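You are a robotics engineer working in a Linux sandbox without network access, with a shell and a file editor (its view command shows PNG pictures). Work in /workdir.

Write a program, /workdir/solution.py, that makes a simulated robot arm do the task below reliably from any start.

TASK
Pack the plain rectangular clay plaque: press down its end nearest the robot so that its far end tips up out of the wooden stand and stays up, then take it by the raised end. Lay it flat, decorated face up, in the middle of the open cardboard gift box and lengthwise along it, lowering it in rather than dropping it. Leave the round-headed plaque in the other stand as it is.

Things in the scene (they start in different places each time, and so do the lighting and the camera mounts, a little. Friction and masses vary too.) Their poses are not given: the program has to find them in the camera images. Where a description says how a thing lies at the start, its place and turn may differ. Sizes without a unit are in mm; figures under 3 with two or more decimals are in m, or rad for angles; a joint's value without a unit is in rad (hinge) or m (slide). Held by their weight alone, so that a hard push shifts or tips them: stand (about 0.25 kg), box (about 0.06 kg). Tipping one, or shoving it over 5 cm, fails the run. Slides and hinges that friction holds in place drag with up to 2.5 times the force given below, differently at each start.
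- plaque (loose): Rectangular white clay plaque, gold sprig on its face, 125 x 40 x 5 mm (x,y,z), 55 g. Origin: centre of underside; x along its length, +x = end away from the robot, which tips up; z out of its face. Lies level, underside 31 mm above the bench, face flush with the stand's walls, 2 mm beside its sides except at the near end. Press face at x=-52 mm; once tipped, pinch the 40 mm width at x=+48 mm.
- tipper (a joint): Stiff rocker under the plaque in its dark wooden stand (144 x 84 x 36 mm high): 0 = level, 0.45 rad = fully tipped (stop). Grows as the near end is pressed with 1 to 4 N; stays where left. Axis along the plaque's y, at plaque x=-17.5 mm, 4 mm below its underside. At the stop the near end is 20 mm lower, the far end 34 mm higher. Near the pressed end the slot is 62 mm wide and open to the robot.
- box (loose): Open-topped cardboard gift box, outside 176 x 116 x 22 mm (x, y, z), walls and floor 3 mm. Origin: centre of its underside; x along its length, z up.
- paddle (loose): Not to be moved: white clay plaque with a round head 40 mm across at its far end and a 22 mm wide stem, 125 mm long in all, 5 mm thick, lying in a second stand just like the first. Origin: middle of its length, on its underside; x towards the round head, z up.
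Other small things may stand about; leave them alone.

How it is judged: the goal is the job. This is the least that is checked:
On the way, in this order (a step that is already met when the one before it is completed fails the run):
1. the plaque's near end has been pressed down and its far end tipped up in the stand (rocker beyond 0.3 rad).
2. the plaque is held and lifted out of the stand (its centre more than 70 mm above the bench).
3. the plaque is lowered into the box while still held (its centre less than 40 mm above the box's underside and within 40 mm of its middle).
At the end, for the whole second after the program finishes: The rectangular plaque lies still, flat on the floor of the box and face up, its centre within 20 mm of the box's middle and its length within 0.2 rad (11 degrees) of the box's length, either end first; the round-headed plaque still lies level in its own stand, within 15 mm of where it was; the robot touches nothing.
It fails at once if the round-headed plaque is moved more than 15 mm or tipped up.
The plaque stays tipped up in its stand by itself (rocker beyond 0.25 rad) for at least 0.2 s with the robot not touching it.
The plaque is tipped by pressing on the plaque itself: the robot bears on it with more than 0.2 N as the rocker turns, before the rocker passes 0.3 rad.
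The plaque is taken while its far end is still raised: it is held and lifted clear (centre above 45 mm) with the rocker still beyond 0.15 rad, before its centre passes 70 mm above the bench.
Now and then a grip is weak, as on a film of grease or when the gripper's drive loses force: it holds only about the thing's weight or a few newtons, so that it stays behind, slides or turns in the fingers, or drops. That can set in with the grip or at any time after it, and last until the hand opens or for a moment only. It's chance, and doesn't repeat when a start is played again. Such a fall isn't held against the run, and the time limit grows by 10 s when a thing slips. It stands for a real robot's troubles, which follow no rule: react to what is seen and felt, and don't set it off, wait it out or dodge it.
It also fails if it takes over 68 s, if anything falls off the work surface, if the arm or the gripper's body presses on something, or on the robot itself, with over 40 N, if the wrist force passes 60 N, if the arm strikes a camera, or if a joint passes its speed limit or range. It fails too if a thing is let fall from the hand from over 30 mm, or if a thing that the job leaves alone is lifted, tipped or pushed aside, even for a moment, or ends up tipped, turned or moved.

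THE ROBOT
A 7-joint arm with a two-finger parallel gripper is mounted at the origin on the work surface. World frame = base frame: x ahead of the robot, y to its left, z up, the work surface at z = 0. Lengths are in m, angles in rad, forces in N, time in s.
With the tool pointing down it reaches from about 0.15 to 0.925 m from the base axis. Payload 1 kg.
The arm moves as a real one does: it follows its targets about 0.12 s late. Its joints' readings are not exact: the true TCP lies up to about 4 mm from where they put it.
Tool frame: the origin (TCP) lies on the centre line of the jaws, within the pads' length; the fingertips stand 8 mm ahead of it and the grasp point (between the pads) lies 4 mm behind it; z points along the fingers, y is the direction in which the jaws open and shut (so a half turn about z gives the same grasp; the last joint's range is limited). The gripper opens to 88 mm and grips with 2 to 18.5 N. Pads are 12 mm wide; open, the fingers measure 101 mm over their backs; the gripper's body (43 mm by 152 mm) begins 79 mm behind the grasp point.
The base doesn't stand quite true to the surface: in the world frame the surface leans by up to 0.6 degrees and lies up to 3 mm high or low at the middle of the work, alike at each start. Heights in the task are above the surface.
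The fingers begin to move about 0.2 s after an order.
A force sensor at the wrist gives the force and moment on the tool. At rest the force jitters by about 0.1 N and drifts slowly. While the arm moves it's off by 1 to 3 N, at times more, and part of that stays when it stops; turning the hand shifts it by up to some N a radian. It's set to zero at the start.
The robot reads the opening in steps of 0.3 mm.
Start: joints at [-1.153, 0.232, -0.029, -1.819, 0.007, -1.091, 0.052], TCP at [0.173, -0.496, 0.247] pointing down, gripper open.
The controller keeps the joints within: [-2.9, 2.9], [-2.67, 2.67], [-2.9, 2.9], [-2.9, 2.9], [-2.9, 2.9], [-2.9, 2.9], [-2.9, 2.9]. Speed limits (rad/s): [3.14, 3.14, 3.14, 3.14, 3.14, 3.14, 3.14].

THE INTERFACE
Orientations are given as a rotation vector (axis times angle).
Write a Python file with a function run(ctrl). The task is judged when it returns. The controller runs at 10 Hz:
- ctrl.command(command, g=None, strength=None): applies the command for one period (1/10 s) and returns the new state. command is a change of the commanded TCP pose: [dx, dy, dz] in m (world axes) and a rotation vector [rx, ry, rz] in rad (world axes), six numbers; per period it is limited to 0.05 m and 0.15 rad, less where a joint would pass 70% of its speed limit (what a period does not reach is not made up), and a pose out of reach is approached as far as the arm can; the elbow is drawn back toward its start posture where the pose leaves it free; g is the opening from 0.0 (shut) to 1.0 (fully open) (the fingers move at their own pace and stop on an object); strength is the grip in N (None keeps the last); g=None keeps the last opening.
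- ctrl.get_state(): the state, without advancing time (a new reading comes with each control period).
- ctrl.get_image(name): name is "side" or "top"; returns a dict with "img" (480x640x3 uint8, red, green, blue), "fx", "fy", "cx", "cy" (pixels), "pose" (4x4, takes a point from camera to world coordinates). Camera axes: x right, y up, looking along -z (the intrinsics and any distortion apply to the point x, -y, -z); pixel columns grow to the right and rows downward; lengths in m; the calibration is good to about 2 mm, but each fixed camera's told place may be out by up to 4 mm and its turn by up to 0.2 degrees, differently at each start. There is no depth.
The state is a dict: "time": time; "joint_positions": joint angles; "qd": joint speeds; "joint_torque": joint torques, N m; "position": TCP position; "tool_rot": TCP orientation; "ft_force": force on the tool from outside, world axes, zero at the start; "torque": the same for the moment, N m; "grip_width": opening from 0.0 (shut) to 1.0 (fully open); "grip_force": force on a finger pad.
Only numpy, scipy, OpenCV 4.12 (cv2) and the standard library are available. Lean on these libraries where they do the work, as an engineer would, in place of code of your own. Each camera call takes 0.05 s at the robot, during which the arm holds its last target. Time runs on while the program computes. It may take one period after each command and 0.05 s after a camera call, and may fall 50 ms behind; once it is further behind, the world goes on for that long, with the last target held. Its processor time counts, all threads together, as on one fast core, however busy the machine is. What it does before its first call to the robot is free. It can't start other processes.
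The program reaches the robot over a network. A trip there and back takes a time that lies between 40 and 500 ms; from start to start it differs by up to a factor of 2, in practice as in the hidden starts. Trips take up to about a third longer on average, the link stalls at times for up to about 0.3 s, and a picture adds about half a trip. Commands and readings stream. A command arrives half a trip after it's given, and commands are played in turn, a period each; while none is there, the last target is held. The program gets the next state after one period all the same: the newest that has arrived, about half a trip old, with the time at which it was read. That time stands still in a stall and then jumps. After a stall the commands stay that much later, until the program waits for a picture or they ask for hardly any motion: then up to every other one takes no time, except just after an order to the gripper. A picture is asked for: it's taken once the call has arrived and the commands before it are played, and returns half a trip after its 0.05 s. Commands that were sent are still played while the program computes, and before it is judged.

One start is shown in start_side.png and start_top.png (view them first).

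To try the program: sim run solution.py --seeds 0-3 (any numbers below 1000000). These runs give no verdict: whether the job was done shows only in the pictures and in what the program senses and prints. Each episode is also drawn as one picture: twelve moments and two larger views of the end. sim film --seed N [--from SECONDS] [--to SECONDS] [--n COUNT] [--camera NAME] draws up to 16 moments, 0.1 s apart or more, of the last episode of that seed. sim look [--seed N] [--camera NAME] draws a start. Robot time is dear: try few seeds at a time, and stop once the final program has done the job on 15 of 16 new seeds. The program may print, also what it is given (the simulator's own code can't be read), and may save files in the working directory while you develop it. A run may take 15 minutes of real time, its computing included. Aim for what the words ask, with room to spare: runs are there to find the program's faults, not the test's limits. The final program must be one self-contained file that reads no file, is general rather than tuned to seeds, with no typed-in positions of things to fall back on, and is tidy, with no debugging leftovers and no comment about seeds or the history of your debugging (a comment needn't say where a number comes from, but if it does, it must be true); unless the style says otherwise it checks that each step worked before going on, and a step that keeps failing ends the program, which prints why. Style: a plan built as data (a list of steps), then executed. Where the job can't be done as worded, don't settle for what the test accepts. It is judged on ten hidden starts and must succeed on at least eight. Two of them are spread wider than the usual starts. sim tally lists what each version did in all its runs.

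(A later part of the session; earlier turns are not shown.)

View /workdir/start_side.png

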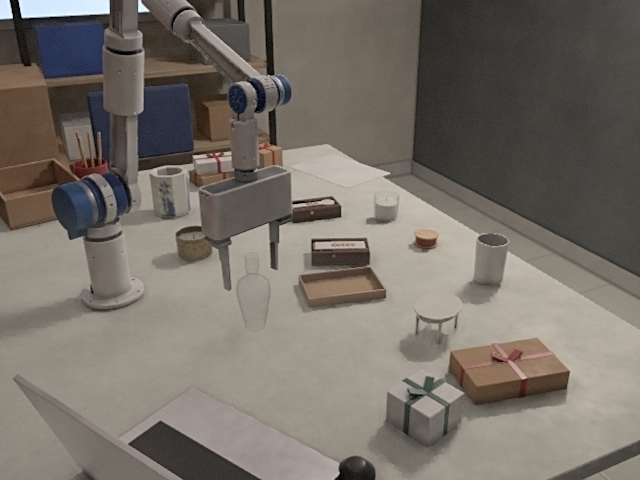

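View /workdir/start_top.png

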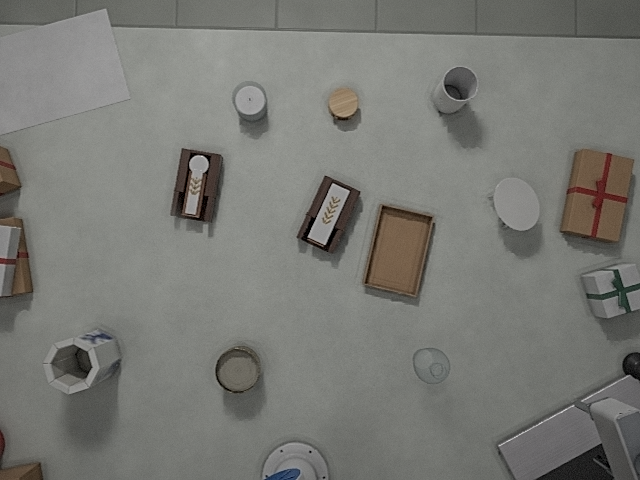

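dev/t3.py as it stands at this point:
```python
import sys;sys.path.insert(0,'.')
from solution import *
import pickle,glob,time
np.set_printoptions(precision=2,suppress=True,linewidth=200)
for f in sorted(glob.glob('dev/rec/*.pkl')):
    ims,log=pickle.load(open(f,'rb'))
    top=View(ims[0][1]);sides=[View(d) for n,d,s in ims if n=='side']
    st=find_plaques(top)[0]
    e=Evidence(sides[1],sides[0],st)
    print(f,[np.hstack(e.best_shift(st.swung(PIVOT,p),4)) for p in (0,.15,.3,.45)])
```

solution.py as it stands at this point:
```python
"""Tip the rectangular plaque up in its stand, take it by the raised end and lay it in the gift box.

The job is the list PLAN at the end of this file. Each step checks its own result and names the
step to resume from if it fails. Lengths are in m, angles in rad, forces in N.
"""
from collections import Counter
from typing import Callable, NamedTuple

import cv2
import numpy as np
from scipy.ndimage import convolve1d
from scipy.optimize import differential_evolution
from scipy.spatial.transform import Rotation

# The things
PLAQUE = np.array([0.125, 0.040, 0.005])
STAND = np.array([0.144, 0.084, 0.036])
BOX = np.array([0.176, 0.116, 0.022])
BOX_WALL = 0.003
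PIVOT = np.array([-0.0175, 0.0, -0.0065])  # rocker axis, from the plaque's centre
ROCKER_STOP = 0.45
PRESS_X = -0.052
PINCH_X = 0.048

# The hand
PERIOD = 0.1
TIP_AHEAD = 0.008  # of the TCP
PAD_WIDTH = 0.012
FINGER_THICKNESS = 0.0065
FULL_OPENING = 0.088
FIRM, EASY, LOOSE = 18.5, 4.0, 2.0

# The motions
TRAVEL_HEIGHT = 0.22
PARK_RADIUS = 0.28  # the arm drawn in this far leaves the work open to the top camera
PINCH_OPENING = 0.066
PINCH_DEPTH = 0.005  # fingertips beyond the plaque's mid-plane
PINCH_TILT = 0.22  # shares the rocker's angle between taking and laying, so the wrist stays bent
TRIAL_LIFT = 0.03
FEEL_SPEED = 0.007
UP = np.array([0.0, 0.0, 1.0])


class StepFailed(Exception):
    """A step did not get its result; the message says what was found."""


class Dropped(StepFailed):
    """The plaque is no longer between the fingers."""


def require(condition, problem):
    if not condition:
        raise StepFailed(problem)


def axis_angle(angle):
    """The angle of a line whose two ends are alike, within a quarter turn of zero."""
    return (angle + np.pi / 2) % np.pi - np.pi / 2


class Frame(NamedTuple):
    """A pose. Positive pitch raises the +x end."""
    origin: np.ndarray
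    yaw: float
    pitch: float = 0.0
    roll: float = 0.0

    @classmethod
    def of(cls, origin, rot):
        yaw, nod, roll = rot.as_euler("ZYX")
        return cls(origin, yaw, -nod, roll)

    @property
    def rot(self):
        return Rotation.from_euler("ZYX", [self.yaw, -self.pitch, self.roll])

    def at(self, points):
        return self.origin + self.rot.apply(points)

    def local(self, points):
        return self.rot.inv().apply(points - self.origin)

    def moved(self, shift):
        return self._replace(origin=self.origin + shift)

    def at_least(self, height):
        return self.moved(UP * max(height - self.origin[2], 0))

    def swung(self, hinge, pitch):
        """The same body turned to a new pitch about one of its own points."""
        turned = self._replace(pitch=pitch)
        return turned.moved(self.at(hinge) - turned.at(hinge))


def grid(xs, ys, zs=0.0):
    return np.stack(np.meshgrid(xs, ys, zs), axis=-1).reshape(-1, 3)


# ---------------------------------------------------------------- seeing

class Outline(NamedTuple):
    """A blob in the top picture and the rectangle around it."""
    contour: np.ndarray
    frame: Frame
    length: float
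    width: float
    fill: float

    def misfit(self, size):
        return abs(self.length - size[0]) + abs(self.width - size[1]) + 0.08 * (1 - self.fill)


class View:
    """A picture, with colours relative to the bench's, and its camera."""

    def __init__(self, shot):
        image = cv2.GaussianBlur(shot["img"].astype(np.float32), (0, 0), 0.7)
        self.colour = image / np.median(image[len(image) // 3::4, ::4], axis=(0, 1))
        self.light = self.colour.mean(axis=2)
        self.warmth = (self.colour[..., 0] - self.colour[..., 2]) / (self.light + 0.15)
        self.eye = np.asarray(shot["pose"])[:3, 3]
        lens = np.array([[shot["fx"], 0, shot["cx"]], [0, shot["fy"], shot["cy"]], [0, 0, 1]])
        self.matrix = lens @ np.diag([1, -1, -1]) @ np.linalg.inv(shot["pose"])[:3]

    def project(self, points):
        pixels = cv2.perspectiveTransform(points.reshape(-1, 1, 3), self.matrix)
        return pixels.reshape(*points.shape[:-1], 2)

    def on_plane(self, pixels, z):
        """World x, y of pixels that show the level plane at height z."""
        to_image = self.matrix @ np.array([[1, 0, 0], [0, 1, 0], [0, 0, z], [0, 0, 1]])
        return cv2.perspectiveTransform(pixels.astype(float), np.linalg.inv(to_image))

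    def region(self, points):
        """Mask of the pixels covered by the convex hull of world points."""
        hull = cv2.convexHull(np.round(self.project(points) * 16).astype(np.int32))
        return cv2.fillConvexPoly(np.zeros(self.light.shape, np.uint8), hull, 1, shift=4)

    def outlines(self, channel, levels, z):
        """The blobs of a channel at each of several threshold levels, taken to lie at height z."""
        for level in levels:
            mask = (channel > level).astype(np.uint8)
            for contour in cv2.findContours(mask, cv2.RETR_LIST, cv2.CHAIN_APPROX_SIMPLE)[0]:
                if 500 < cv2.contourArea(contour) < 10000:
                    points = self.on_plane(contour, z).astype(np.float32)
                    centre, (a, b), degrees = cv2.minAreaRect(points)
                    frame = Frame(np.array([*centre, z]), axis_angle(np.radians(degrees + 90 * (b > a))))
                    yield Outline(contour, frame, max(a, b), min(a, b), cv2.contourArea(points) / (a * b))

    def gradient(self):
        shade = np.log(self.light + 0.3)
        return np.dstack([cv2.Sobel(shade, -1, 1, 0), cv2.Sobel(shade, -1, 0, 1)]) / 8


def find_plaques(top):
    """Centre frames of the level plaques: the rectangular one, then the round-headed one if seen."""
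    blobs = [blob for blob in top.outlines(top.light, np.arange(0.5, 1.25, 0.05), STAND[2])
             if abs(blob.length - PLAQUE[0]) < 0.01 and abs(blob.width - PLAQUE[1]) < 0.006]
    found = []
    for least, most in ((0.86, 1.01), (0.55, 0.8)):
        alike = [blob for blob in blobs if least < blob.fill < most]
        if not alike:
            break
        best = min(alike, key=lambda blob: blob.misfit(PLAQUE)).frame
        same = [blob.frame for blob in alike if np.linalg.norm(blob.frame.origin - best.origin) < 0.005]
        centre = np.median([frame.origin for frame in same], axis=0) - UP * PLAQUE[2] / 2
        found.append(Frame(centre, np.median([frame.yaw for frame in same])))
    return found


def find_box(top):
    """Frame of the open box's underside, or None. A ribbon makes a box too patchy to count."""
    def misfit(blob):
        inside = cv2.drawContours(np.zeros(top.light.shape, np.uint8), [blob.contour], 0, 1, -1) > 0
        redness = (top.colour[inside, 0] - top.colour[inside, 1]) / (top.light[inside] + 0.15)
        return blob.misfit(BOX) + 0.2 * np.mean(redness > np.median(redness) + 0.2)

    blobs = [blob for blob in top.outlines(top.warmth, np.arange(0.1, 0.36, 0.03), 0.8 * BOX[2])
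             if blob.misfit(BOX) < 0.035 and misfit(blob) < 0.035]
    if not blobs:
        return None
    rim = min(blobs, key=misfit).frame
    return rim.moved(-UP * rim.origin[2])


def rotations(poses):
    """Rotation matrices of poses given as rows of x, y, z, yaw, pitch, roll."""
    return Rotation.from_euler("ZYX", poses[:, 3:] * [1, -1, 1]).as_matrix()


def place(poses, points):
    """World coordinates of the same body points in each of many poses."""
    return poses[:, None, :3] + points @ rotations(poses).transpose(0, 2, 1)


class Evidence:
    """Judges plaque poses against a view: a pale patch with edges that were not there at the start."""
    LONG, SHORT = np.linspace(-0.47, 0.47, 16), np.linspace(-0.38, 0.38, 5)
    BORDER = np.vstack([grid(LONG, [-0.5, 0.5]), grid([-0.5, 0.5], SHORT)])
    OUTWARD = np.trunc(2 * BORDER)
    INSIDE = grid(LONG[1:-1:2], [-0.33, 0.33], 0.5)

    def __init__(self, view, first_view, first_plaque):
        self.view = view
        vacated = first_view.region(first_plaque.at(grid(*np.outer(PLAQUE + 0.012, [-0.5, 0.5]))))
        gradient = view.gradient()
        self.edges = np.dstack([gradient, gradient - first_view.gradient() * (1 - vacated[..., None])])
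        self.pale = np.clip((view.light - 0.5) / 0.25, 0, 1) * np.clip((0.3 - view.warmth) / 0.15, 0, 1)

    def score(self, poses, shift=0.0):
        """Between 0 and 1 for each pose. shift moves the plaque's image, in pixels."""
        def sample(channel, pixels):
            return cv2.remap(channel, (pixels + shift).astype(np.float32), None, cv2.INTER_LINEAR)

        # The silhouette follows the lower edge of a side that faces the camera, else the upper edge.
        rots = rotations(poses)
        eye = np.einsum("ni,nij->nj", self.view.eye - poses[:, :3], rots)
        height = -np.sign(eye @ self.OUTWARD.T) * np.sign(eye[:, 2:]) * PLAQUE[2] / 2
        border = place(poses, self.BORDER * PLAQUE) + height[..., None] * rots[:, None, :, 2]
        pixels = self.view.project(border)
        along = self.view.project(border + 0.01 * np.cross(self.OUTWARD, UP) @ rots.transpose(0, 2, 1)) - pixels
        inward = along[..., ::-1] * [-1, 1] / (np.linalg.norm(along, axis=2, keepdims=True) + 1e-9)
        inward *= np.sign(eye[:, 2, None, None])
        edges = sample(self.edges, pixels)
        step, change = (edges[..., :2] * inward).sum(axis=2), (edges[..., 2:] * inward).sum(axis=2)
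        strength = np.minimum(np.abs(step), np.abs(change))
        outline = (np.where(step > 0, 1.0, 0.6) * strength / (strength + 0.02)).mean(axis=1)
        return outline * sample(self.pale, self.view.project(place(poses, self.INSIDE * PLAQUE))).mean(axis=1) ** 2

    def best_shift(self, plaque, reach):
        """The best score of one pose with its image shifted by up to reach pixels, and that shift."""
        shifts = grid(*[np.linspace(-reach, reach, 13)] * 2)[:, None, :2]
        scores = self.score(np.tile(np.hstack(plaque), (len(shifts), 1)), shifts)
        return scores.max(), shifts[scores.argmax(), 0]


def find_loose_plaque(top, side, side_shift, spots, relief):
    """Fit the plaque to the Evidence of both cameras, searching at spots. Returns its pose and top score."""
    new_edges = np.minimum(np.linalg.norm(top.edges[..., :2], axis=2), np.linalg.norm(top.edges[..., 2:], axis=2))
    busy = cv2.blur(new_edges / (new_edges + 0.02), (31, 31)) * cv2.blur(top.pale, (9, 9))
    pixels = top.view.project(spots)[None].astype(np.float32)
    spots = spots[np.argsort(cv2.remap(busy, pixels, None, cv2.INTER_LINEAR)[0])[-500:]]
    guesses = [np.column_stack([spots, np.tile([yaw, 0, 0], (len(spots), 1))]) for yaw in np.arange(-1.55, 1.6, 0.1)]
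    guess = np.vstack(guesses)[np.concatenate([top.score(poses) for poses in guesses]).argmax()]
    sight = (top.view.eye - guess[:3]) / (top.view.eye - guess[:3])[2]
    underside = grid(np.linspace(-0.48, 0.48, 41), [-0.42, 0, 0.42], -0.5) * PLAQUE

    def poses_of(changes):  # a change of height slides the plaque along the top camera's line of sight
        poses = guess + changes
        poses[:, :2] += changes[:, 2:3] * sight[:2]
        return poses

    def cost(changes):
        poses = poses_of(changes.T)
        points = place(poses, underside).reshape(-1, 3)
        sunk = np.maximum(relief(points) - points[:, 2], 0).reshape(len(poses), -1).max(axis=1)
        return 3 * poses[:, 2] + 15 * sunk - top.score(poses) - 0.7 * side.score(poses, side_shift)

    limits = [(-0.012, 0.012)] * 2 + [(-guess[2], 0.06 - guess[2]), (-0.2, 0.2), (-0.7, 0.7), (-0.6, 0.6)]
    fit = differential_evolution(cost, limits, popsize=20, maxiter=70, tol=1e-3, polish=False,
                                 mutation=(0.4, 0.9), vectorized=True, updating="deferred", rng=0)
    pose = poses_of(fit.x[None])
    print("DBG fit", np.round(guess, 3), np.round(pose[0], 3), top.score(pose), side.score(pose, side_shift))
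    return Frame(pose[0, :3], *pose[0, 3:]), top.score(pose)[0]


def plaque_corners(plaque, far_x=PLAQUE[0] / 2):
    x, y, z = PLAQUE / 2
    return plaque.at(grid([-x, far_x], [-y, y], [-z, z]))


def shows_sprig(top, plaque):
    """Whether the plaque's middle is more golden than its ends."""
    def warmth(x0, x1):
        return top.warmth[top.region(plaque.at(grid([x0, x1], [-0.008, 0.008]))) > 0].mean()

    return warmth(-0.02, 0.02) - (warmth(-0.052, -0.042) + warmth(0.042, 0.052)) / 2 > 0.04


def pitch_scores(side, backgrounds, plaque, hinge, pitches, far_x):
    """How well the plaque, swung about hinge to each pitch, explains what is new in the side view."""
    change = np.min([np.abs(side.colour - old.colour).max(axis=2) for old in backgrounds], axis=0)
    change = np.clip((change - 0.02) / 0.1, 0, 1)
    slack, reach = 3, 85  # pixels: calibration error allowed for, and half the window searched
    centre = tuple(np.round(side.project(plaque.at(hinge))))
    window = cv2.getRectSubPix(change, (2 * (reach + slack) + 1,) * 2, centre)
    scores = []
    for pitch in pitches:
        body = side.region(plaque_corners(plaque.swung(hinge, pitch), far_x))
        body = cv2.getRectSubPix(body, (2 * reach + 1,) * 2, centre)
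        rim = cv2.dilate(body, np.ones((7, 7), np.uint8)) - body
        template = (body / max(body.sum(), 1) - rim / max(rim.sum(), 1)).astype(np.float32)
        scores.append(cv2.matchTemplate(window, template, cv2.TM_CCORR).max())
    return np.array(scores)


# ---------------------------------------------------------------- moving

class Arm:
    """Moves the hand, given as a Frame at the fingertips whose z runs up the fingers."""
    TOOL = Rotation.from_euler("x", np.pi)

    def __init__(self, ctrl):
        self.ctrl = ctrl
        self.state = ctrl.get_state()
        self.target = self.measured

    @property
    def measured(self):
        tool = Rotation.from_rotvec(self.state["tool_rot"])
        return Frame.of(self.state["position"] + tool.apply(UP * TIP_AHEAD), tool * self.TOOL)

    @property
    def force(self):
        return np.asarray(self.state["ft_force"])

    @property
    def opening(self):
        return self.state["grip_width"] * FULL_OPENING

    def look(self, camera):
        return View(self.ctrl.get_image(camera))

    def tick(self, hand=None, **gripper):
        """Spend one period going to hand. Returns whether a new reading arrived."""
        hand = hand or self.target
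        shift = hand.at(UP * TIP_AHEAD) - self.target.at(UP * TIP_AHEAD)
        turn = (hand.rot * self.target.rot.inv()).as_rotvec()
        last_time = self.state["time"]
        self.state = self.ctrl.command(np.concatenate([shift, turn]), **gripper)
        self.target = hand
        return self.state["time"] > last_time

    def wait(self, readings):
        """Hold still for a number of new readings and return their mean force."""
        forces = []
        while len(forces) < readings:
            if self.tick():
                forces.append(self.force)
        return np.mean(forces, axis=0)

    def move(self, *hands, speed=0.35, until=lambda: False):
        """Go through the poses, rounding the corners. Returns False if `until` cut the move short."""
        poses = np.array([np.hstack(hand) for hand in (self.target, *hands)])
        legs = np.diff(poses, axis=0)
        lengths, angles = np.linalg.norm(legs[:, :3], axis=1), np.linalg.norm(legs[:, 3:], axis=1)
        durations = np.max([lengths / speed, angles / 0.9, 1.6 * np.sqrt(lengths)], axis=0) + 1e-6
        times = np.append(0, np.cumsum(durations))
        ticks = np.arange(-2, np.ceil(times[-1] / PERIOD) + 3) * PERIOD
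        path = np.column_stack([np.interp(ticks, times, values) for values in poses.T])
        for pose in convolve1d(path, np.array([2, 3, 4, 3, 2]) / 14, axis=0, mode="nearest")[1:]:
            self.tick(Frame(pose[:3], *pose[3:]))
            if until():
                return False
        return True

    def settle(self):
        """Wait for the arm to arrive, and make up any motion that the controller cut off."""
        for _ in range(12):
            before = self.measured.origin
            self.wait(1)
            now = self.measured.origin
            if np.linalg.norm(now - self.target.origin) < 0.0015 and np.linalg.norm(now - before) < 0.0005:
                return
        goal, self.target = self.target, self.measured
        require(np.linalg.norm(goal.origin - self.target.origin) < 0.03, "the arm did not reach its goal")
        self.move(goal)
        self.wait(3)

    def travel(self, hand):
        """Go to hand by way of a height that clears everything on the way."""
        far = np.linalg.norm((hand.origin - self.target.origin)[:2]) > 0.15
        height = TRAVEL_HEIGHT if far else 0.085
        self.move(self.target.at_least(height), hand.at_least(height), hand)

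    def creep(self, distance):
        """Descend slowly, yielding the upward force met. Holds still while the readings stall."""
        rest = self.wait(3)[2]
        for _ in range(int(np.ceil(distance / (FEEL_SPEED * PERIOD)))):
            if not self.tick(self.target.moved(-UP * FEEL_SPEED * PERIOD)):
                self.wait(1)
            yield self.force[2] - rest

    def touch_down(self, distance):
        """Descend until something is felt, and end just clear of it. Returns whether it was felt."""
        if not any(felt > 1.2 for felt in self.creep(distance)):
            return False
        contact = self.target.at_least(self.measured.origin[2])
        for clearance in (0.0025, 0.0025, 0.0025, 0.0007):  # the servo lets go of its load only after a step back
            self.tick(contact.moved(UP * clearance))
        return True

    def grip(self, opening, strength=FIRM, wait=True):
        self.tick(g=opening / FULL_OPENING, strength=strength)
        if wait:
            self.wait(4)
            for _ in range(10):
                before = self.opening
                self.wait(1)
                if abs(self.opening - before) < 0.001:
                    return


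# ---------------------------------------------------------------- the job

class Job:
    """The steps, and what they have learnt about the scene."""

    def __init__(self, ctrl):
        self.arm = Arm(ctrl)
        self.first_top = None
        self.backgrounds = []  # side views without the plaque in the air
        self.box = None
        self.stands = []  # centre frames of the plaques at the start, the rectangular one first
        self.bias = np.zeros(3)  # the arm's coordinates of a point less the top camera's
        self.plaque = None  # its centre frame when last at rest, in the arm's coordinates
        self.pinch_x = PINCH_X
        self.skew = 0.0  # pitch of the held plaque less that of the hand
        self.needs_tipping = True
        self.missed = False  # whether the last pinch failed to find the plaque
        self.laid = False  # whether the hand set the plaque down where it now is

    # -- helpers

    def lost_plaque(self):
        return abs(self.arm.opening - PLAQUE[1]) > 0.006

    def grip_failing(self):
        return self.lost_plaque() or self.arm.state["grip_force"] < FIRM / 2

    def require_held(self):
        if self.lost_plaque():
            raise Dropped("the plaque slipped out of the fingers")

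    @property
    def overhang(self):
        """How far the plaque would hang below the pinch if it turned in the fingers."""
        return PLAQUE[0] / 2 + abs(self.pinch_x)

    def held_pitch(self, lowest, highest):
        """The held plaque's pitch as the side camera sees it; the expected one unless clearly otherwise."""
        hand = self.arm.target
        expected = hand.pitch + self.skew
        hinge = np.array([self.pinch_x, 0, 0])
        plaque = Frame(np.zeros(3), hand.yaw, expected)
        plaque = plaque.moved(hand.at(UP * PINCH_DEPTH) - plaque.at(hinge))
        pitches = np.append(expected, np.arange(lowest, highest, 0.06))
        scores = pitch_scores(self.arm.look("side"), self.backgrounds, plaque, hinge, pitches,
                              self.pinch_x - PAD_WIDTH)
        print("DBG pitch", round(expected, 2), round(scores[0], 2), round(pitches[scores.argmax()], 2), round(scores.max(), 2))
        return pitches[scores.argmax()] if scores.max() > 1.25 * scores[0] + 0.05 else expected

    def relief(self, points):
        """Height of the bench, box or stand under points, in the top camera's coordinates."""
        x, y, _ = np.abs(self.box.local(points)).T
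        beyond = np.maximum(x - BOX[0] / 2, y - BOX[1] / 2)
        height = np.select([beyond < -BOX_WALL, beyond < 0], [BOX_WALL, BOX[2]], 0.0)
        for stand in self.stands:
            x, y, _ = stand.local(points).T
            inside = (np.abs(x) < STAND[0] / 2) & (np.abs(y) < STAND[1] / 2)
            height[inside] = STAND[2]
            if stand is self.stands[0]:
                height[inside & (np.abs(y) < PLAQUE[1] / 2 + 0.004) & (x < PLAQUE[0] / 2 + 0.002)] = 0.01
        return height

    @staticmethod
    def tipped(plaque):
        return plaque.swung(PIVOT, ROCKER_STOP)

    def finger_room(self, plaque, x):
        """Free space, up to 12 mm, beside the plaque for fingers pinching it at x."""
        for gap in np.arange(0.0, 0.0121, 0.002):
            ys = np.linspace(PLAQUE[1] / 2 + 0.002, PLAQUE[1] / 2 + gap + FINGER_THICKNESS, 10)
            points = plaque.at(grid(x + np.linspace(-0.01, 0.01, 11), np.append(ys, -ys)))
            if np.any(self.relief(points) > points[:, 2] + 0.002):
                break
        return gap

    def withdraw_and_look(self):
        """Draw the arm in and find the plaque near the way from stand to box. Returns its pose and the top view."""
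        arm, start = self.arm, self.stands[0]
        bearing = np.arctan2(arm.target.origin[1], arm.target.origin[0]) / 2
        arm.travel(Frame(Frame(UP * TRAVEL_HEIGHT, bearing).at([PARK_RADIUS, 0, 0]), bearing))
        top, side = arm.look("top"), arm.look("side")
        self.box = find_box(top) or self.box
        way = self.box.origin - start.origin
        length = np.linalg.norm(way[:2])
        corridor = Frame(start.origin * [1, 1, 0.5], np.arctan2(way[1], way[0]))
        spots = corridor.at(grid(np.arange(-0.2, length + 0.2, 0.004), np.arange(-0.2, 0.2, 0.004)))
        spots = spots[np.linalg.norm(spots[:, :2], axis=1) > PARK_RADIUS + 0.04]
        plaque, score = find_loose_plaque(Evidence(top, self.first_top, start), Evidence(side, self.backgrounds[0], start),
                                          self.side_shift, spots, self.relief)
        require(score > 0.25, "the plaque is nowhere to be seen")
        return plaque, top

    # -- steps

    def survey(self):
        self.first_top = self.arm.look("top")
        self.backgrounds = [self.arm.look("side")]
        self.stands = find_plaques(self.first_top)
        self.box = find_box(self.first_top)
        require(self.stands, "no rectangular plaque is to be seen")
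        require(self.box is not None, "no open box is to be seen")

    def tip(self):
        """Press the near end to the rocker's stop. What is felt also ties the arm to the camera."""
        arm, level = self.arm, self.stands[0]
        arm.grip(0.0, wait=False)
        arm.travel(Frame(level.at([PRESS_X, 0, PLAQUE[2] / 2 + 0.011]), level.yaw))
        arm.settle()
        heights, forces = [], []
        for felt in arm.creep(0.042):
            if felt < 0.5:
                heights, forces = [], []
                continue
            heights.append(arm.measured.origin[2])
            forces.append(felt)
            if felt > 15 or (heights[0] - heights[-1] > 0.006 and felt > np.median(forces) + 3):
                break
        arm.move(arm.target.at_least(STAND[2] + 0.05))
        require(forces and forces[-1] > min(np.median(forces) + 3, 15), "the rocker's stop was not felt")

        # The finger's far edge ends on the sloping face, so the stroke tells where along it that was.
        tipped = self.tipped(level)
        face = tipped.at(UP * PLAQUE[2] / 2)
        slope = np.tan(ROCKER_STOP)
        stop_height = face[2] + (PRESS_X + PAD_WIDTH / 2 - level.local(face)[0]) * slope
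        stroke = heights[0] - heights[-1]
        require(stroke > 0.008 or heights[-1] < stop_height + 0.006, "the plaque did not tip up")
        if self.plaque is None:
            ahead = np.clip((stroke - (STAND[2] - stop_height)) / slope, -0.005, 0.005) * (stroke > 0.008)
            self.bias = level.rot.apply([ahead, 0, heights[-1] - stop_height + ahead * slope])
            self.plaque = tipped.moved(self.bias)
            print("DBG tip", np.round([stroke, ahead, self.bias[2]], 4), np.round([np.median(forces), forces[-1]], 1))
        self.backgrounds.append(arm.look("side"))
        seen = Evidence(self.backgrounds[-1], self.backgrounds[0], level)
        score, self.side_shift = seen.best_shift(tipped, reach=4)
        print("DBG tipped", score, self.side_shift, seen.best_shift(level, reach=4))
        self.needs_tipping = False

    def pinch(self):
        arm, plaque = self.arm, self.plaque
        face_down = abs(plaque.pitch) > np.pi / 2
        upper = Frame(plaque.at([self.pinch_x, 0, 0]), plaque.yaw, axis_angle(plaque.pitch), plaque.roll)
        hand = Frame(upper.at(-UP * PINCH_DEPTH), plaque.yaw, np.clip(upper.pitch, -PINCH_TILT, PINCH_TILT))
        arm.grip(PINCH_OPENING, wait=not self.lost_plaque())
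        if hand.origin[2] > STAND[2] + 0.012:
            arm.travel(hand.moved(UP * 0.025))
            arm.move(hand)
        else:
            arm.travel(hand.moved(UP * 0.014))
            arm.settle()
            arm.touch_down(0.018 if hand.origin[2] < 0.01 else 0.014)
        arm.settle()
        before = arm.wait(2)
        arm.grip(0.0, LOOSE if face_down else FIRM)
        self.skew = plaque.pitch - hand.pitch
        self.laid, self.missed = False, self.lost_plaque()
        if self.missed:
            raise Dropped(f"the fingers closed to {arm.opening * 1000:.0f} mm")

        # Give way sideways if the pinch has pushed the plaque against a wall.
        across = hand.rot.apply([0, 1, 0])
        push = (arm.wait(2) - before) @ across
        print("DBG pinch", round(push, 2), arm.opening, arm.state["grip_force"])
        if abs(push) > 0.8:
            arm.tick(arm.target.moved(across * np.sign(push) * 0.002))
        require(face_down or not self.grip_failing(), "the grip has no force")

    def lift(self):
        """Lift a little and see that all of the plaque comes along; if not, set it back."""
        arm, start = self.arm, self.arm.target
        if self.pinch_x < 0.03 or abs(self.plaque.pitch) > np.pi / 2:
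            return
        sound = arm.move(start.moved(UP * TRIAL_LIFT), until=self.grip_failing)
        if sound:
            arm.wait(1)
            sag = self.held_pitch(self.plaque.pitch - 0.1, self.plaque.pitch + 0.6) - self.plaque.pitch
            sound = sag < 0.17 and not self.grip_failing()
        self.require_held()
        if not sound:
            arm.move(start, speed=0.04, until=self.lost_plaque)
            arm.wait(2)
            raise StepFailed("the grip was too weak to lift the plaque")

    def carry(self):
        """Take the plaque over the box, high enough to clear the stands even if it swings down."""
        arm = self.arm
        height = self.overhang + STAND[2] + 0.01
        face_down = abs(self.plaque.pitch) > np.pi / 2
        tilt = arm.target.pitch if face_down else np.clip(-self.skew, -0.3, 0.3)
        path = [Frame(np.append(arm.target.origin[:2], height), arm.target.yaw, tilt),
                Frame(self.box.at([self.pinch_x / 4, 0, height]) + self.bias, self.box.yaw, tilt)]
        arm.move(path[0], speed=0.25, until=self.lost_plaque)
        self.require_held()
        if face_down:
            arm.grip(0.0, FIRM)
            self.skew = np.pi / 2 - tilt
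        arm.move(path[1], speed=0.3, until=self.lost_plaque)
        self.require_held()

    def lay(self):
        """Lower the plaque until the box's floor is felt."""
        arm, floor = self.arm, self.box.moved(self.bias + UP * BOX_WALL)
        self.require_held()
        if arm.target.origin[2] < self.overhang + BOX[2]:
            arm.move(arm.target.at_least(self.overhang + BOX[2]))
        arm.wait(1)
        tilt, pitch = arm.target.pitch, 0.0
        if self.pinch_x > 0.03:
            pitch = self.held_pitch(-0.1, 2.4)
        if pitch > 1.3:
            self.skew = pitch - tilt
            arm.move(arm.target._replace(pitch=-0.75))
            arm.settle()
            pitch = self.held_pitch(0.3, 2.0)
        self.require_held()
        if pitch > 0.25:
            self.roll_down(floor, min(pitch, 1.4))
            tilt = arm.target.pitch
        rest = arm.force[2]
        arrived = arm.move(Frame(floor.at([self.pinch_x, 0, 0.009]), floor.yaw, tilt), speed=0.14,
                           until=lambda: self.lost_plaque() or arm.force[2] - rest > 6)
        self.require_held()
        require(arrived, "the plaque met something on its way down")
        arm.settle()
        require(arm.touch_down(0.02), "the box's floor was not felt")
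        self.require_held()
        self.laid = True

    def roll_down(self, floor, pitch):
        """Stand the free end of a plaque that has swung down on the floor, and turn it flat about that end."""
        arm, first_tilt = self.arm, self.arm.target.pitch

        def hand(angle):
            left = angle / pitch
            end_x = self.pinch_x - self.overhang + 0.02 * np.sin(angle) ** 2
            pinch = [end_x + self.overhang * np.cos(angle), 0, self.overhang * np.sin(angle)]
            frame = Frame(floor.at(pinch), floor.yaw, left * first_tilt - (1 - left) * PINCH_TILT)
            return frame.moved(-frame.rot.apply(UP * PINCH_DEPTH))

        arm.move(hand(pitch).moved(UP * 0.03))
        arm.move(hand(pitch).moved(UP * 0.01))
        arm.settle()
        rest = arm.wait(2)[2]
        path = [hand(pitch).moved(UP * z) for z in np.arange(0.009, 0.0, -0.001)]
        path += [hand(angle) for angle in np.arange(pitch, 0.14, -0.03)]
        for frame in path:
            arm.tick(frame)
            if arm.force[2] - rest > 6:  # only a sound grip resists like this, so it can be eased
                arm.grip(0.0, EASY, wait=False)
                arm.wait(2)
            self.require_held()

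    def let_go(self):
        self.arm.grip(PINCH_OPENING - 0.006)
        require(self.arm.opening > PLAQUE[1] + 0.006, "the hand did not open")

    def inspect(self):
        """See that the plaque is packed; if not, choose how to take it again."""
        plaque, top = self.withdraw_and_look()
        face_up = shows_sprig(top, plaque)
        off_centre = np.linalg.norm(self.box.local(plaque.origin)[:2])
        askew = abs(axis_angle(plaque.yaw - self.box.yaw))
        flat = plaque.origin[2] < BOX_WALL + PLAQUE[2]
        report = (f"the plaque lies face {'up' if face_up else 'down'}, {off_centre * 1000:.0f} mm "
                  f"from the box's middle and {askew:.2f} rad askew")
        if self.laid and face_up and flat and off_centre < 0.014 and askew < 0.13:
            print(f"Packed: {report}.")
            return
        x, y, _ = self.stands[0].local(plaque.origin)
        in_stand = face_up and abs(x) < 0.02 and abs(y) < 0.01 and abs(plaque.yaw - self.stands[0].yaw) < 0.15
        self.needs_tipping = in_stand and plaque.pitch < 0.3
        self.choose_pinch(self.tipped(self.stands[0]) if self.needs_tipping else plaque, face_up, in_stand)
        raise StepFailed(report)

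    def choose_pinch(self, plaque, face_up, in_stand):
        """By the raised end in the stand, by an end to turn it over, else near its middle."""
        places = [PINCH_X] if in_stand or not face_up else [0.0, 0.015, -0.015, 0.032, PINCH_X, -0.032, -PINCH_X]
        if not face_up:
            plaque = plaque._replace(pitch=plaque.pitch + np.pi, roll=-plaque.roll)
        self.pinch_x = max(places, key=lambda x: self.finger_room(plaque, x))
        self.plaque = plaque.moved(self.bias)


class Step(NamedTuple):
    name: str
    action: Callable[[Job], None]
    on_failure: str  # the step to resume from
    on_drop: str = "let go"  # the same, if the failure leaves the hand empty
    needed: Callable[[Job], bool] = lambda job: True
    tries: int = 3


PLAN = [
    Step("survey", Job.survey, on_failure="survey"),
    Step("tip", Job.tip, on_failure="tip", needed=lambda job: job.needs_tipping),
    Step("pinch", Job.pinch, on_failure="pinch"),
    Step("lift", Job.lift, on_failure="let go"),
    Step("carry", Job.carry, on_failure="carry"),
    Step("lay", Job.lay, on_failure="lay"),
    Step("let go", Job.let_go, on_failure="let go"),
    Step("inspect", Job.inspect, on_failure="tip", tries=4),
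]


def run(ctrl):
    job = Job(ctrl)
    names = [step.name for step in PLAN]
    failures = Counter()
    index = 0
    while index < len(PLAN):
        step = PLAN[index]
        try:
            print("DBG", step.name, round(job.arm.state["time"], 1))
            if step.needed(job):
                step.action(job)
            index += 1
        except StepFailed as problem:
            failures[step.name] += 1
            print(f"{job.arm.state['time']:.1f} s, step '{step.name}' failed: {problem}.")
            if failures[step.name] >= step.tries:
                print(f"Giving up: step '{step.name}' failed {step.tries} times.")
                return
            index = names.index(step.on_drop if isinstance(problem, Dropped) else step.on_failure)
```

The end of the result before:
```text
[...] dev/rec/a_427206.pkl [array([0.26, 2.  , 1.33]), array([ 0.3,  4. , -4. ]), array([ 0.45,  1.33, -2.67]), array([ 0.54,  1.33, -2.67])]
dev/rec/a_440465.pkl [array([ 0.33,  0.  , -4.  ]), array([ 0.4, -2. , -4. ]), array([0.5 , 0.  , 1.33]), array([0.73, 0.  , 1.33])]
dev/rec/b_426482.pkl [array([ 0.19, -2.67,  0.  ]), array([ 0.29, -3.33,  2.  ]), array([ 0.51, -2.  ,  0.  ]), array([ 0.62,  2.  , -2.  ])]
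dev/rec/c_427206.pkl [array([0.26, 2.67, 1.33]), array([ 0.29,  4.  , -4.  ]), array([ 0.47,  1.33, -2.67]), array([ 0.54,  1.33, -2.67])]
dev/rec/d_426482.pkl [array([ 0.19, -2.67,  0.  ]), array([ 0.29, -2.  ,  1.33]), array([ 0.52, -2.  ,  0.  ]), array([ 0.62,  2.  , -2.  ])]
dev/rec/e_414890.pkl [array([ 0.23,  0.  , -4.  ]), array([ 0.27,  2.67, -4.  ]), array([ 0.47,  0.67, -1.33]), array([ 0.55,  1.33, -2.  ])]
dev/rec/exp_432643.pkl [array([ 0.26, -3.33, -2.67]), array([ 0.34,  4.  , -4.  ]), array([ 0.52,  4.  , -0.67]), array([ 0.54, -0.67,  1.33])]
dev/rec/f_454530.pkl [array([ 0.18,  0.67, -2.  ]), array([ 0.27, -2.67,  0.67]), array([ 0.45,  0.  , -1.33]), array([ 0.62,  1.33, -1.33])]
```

```bash
cd /workdir; python3 - <<'E'
s=open('solution.py').read()
s=s.replace('''    def best_shift(self, plaque, reach):
        """The best score of one pose with its image shifted by up to reach pixels, and that shift."""
        shifts = grid(*[np.linspace(-reach, reach, 13)] * 2)[:, None, :2]
''','''    def best_shift(self, plaque, reach, around=0.0):
        """The best score of one pose over image shifts within reach pixels of a given one, and that shift."""
        shifts = around + grid(*[np.linspace(-reach, reach, 3 * reach + 1)] * 2)[:, None, :2]
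''').replace("reach=4","reach=6")
open('solution.py','w').write(s)
E
cat > dev/t3.py <<'E'
import sys;sys.path.insert(0,'.')
from solution import *
import pickle,glob,time
np.set_printoptions(precision=2,suppress=True,linewidth=200)
T=[]
def draw(d,v,pl,sh,txt):
    u=v.project(pl.origin);o=np.round(u-[45,45]).astype(int)
    im=cv2.resize(cv2.getRectSubPix(np.ascontiguousarray(d['img']),(91,91),tuple(map(float,o+45))),None,fx=3,fy=3,interpolation=cv2.INTER_CUBIC)
    for c in v.project(plaque_corners(pl))+sh: cv2.circle(im,tuple(np.round((c-o+.5)*3-.5).astype(int)),1,(255,0,0),-1)
    cv2.putText(im,txt,(3,15),0,.5,(255,255,0));T.append(im)
for f in sorted(glob.glob('dev/rec/[a-f]_*.pkl')):
    ims,log=pickle.load(open(f,'rb'))
    top=View(ims[0][1]);S=[(View(d),s,d) for n,d,s in ims if n=='side']
    st=find_plaques(top)[0]
    e=Evidence(S[1][0],S[0][0],st)
    sc,sh=e.best_shift(st.swung(PIVOT,.45),6);print(f,sc,sh,e.best_shift(st,6)[0]);draw(S[1][2],S[1][0],st.swung(PIVOT,.45),sh,f[8:])
    for v,s,d in S[2:]:
        tool=Rotation.from_rotvec(s['tool_rot']);hand=Frame.of(s['position']+tool.apply(UP*TIP_AHEAD),tool*Arm.TOOL)
        hinge=np.array([.048,0,0]);pl=Frame(np.zeros(3),hand.yaw,hand.pitch+.23);pl=pl.moved(hand.at(UP*PINCH_DEPTH)-pl.at(hinge))
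        P=np.append(pl.pitch,np.arange(-.1,2.4,.06));t=time.time()
        e=Evidence(v,S[0][0],st);r=[e.best_shift(pl.swung(hinge,p),3,sh) for p in P];a=np.array([x[0] for x in r]);t=time.time()-t
        b=pitch_scores(v,[S[0][0],S[1][0]],pl,hinge,P,.036)
        o=np.abs(P-P[a.argmax()])>.3
        print('   exp %.2f | edge %.2f best %.2f @%.2f other %.2f | region %.2f best %.2f @%.2f other %.2f'%(P[0],a[0],a.max(),P[a.argmax()],a[o].max(),b[0],b.max(),P[b.argmax()],b[np.abs(P-P[b.argmax()])>.3].max()),r[a.argmax()][1]-sh,round(t,2))
        draw(d,v,pl.swung(hinge,P[a.argmax()]),r[a.argmax()][1],'%.2f'%P[a.argmax()])
while len(T)%7:T.append(T[0]*0)
cv2.imwrite('m.png',np.vstack([np.hstack(T[i:i+7]) for i in range(0,len(T),7)])[:,:,::-1])
E
python3 dev/t3.py
```

View /workdir/m.png

```text
dev/rec/a_417540.pkl 0.7390231343273712 [2.   5.33] 0.5253759752983782
   exp 0.45 | edge 0.60 best 0.62 @0.74 other 0.55 | region 0.35 best 0.35 @0.44 other 0.29 [-0.33 -3.  ] 0.08
   exp -0.00 | edge 0.57 best 0.76 @0.14 other 0.39 | region 0.29 best 0.54 @0.14 other 0.32 [-3. -3.] 0.07
dev/rec/a_418173.pkl 0.5138981759917165 [ 6. -4.] 0.2721902887999319
   exp 0.45 | edge 0.39 best 0.40 @0.50 other 0.31 | region 0.26 best 0.29 @0.50 other 0.21 [-1.67  1.  ] 0.08
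   exp 0.00 | edge 0.61 best 0.63 @0.02 other 0.28 | region 0.26 best 0.26 @0.02 other 0.12 [-3.  3.] 0.07
dev/rec/a_427206.pkl 0.5432886625403361 [ 1.33 -2.67] 0.27481761847087716
   exp 0.45 | edge 0.55 best 0.55 @0.44 other 0.41 | region 0.51 best 0.54 @0.50 other 0.26 [-3.  3.] 0.08
   exp 0.00 | edge 0.49 best 0.50 @0.02 other 0.35 | region 0.26 best 0.26 @0.02 other 0.23 [-3.   -0.33] 0.07
dev/rec/a_440465.pkl 0.7294388527884107 [0.   1.33] 0.3546455324893719
   exp 0.45 | edge 0.64 best 0.64 @0.45 other 0.39 | region 0.32 best 0.32 @0.45 other 0.24 [-3.  1.] 0.07
   exp -0.00 | edge 0.72 best 0.72 @-0.00 other 0.38 | region 0.64 best 0.66 @0.02 other 0.25 [0.33 1.  ] 0.07
dev/rec/b_426482.pkl 0.6163287512821536 [ 2. -2.] 0.26203735565834607
   exp 0.45 | edge 0.54 best 0.55 @0.44 other 0.33 | region 0.37 best 0.37 @0.45 other 0.28 [-3.    1.67] 0.07
   exp 0.00 | edge 0.48 best 0.48 @0.00 other 0.43 | region 0.35 best 0.36 @0.08 other 0.12 [-3.    1.67] 0.07
dev/rec/c_427206.pkl 0.5393234394464281 [ 1.33 -2.67] 0.27158432543562494
   exp 0.45 | edge 0.59 best 0.59 @0.45 other 0.46 | region 0.51 best 0.53 @0.50 other 0.25 [-3.  3.] 0.08
   exp 0.00 | edge 0.37 best 0.58 @1.70 other 0.39 | region -0.08 best 0.53 @1.70 other 0.36 [0.33 1.67] 0.07
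   exp -0.52 | edge 0.34 best 0.60 @1.22 other 0.43 | region 0.08 best 0.58 @1.22 other 0.35 [-1.    2.33] 0.07
dev/rec/d_426482.pkl 0.615490667488447 [ 2. -2.] 0.26530047175927607
   exp 0.45 | edge 0.54 best 0.56 @0.44 other 0.33 | region 0.36 best 0.36 @0.45 other 0.28 [-3.    1.67] 0.09
   exp 0.03 | edge 0.27 best 0.49 @1.82 other 0.37 | region -0.04 best 0.64 @1.82 other 0.16 [-3.  3.] 0.08
   exp -0.52 | edge 0.17 best 0.50 @1.28 other 0.39 | region 0.02 best 0.32 @1.34 other 0.14 [-3.    2.33] 0.07
dev/rec/e_414890.pkl 0.5491333539549584 [ 1.33 -2.  ] 0.23255030198914114
   exp 0.45 | edge 0.49 best 0.50 @0.44 other 0.36 | region 0.54 best 0.54 @0.45 other 0.32 [-3.    2.33] 0.07
   exp 0.00 | edge 0.13 best 0.32 @1.76 other 0.22 | region 0.03 best 0.05 @2.24 other 0.04 [-3.  3.] 0.07
dev/rec/f_454530.pkl 0.6242027574575654 [ 6. -4.] 0.1792293341901578
   exp 0.45 | edge 0.59 best 0.59 @0.45 other 0.29 | region 0.34 best 0.35 @0.50 other 0.25 [-3.    2.33] 0.07
```

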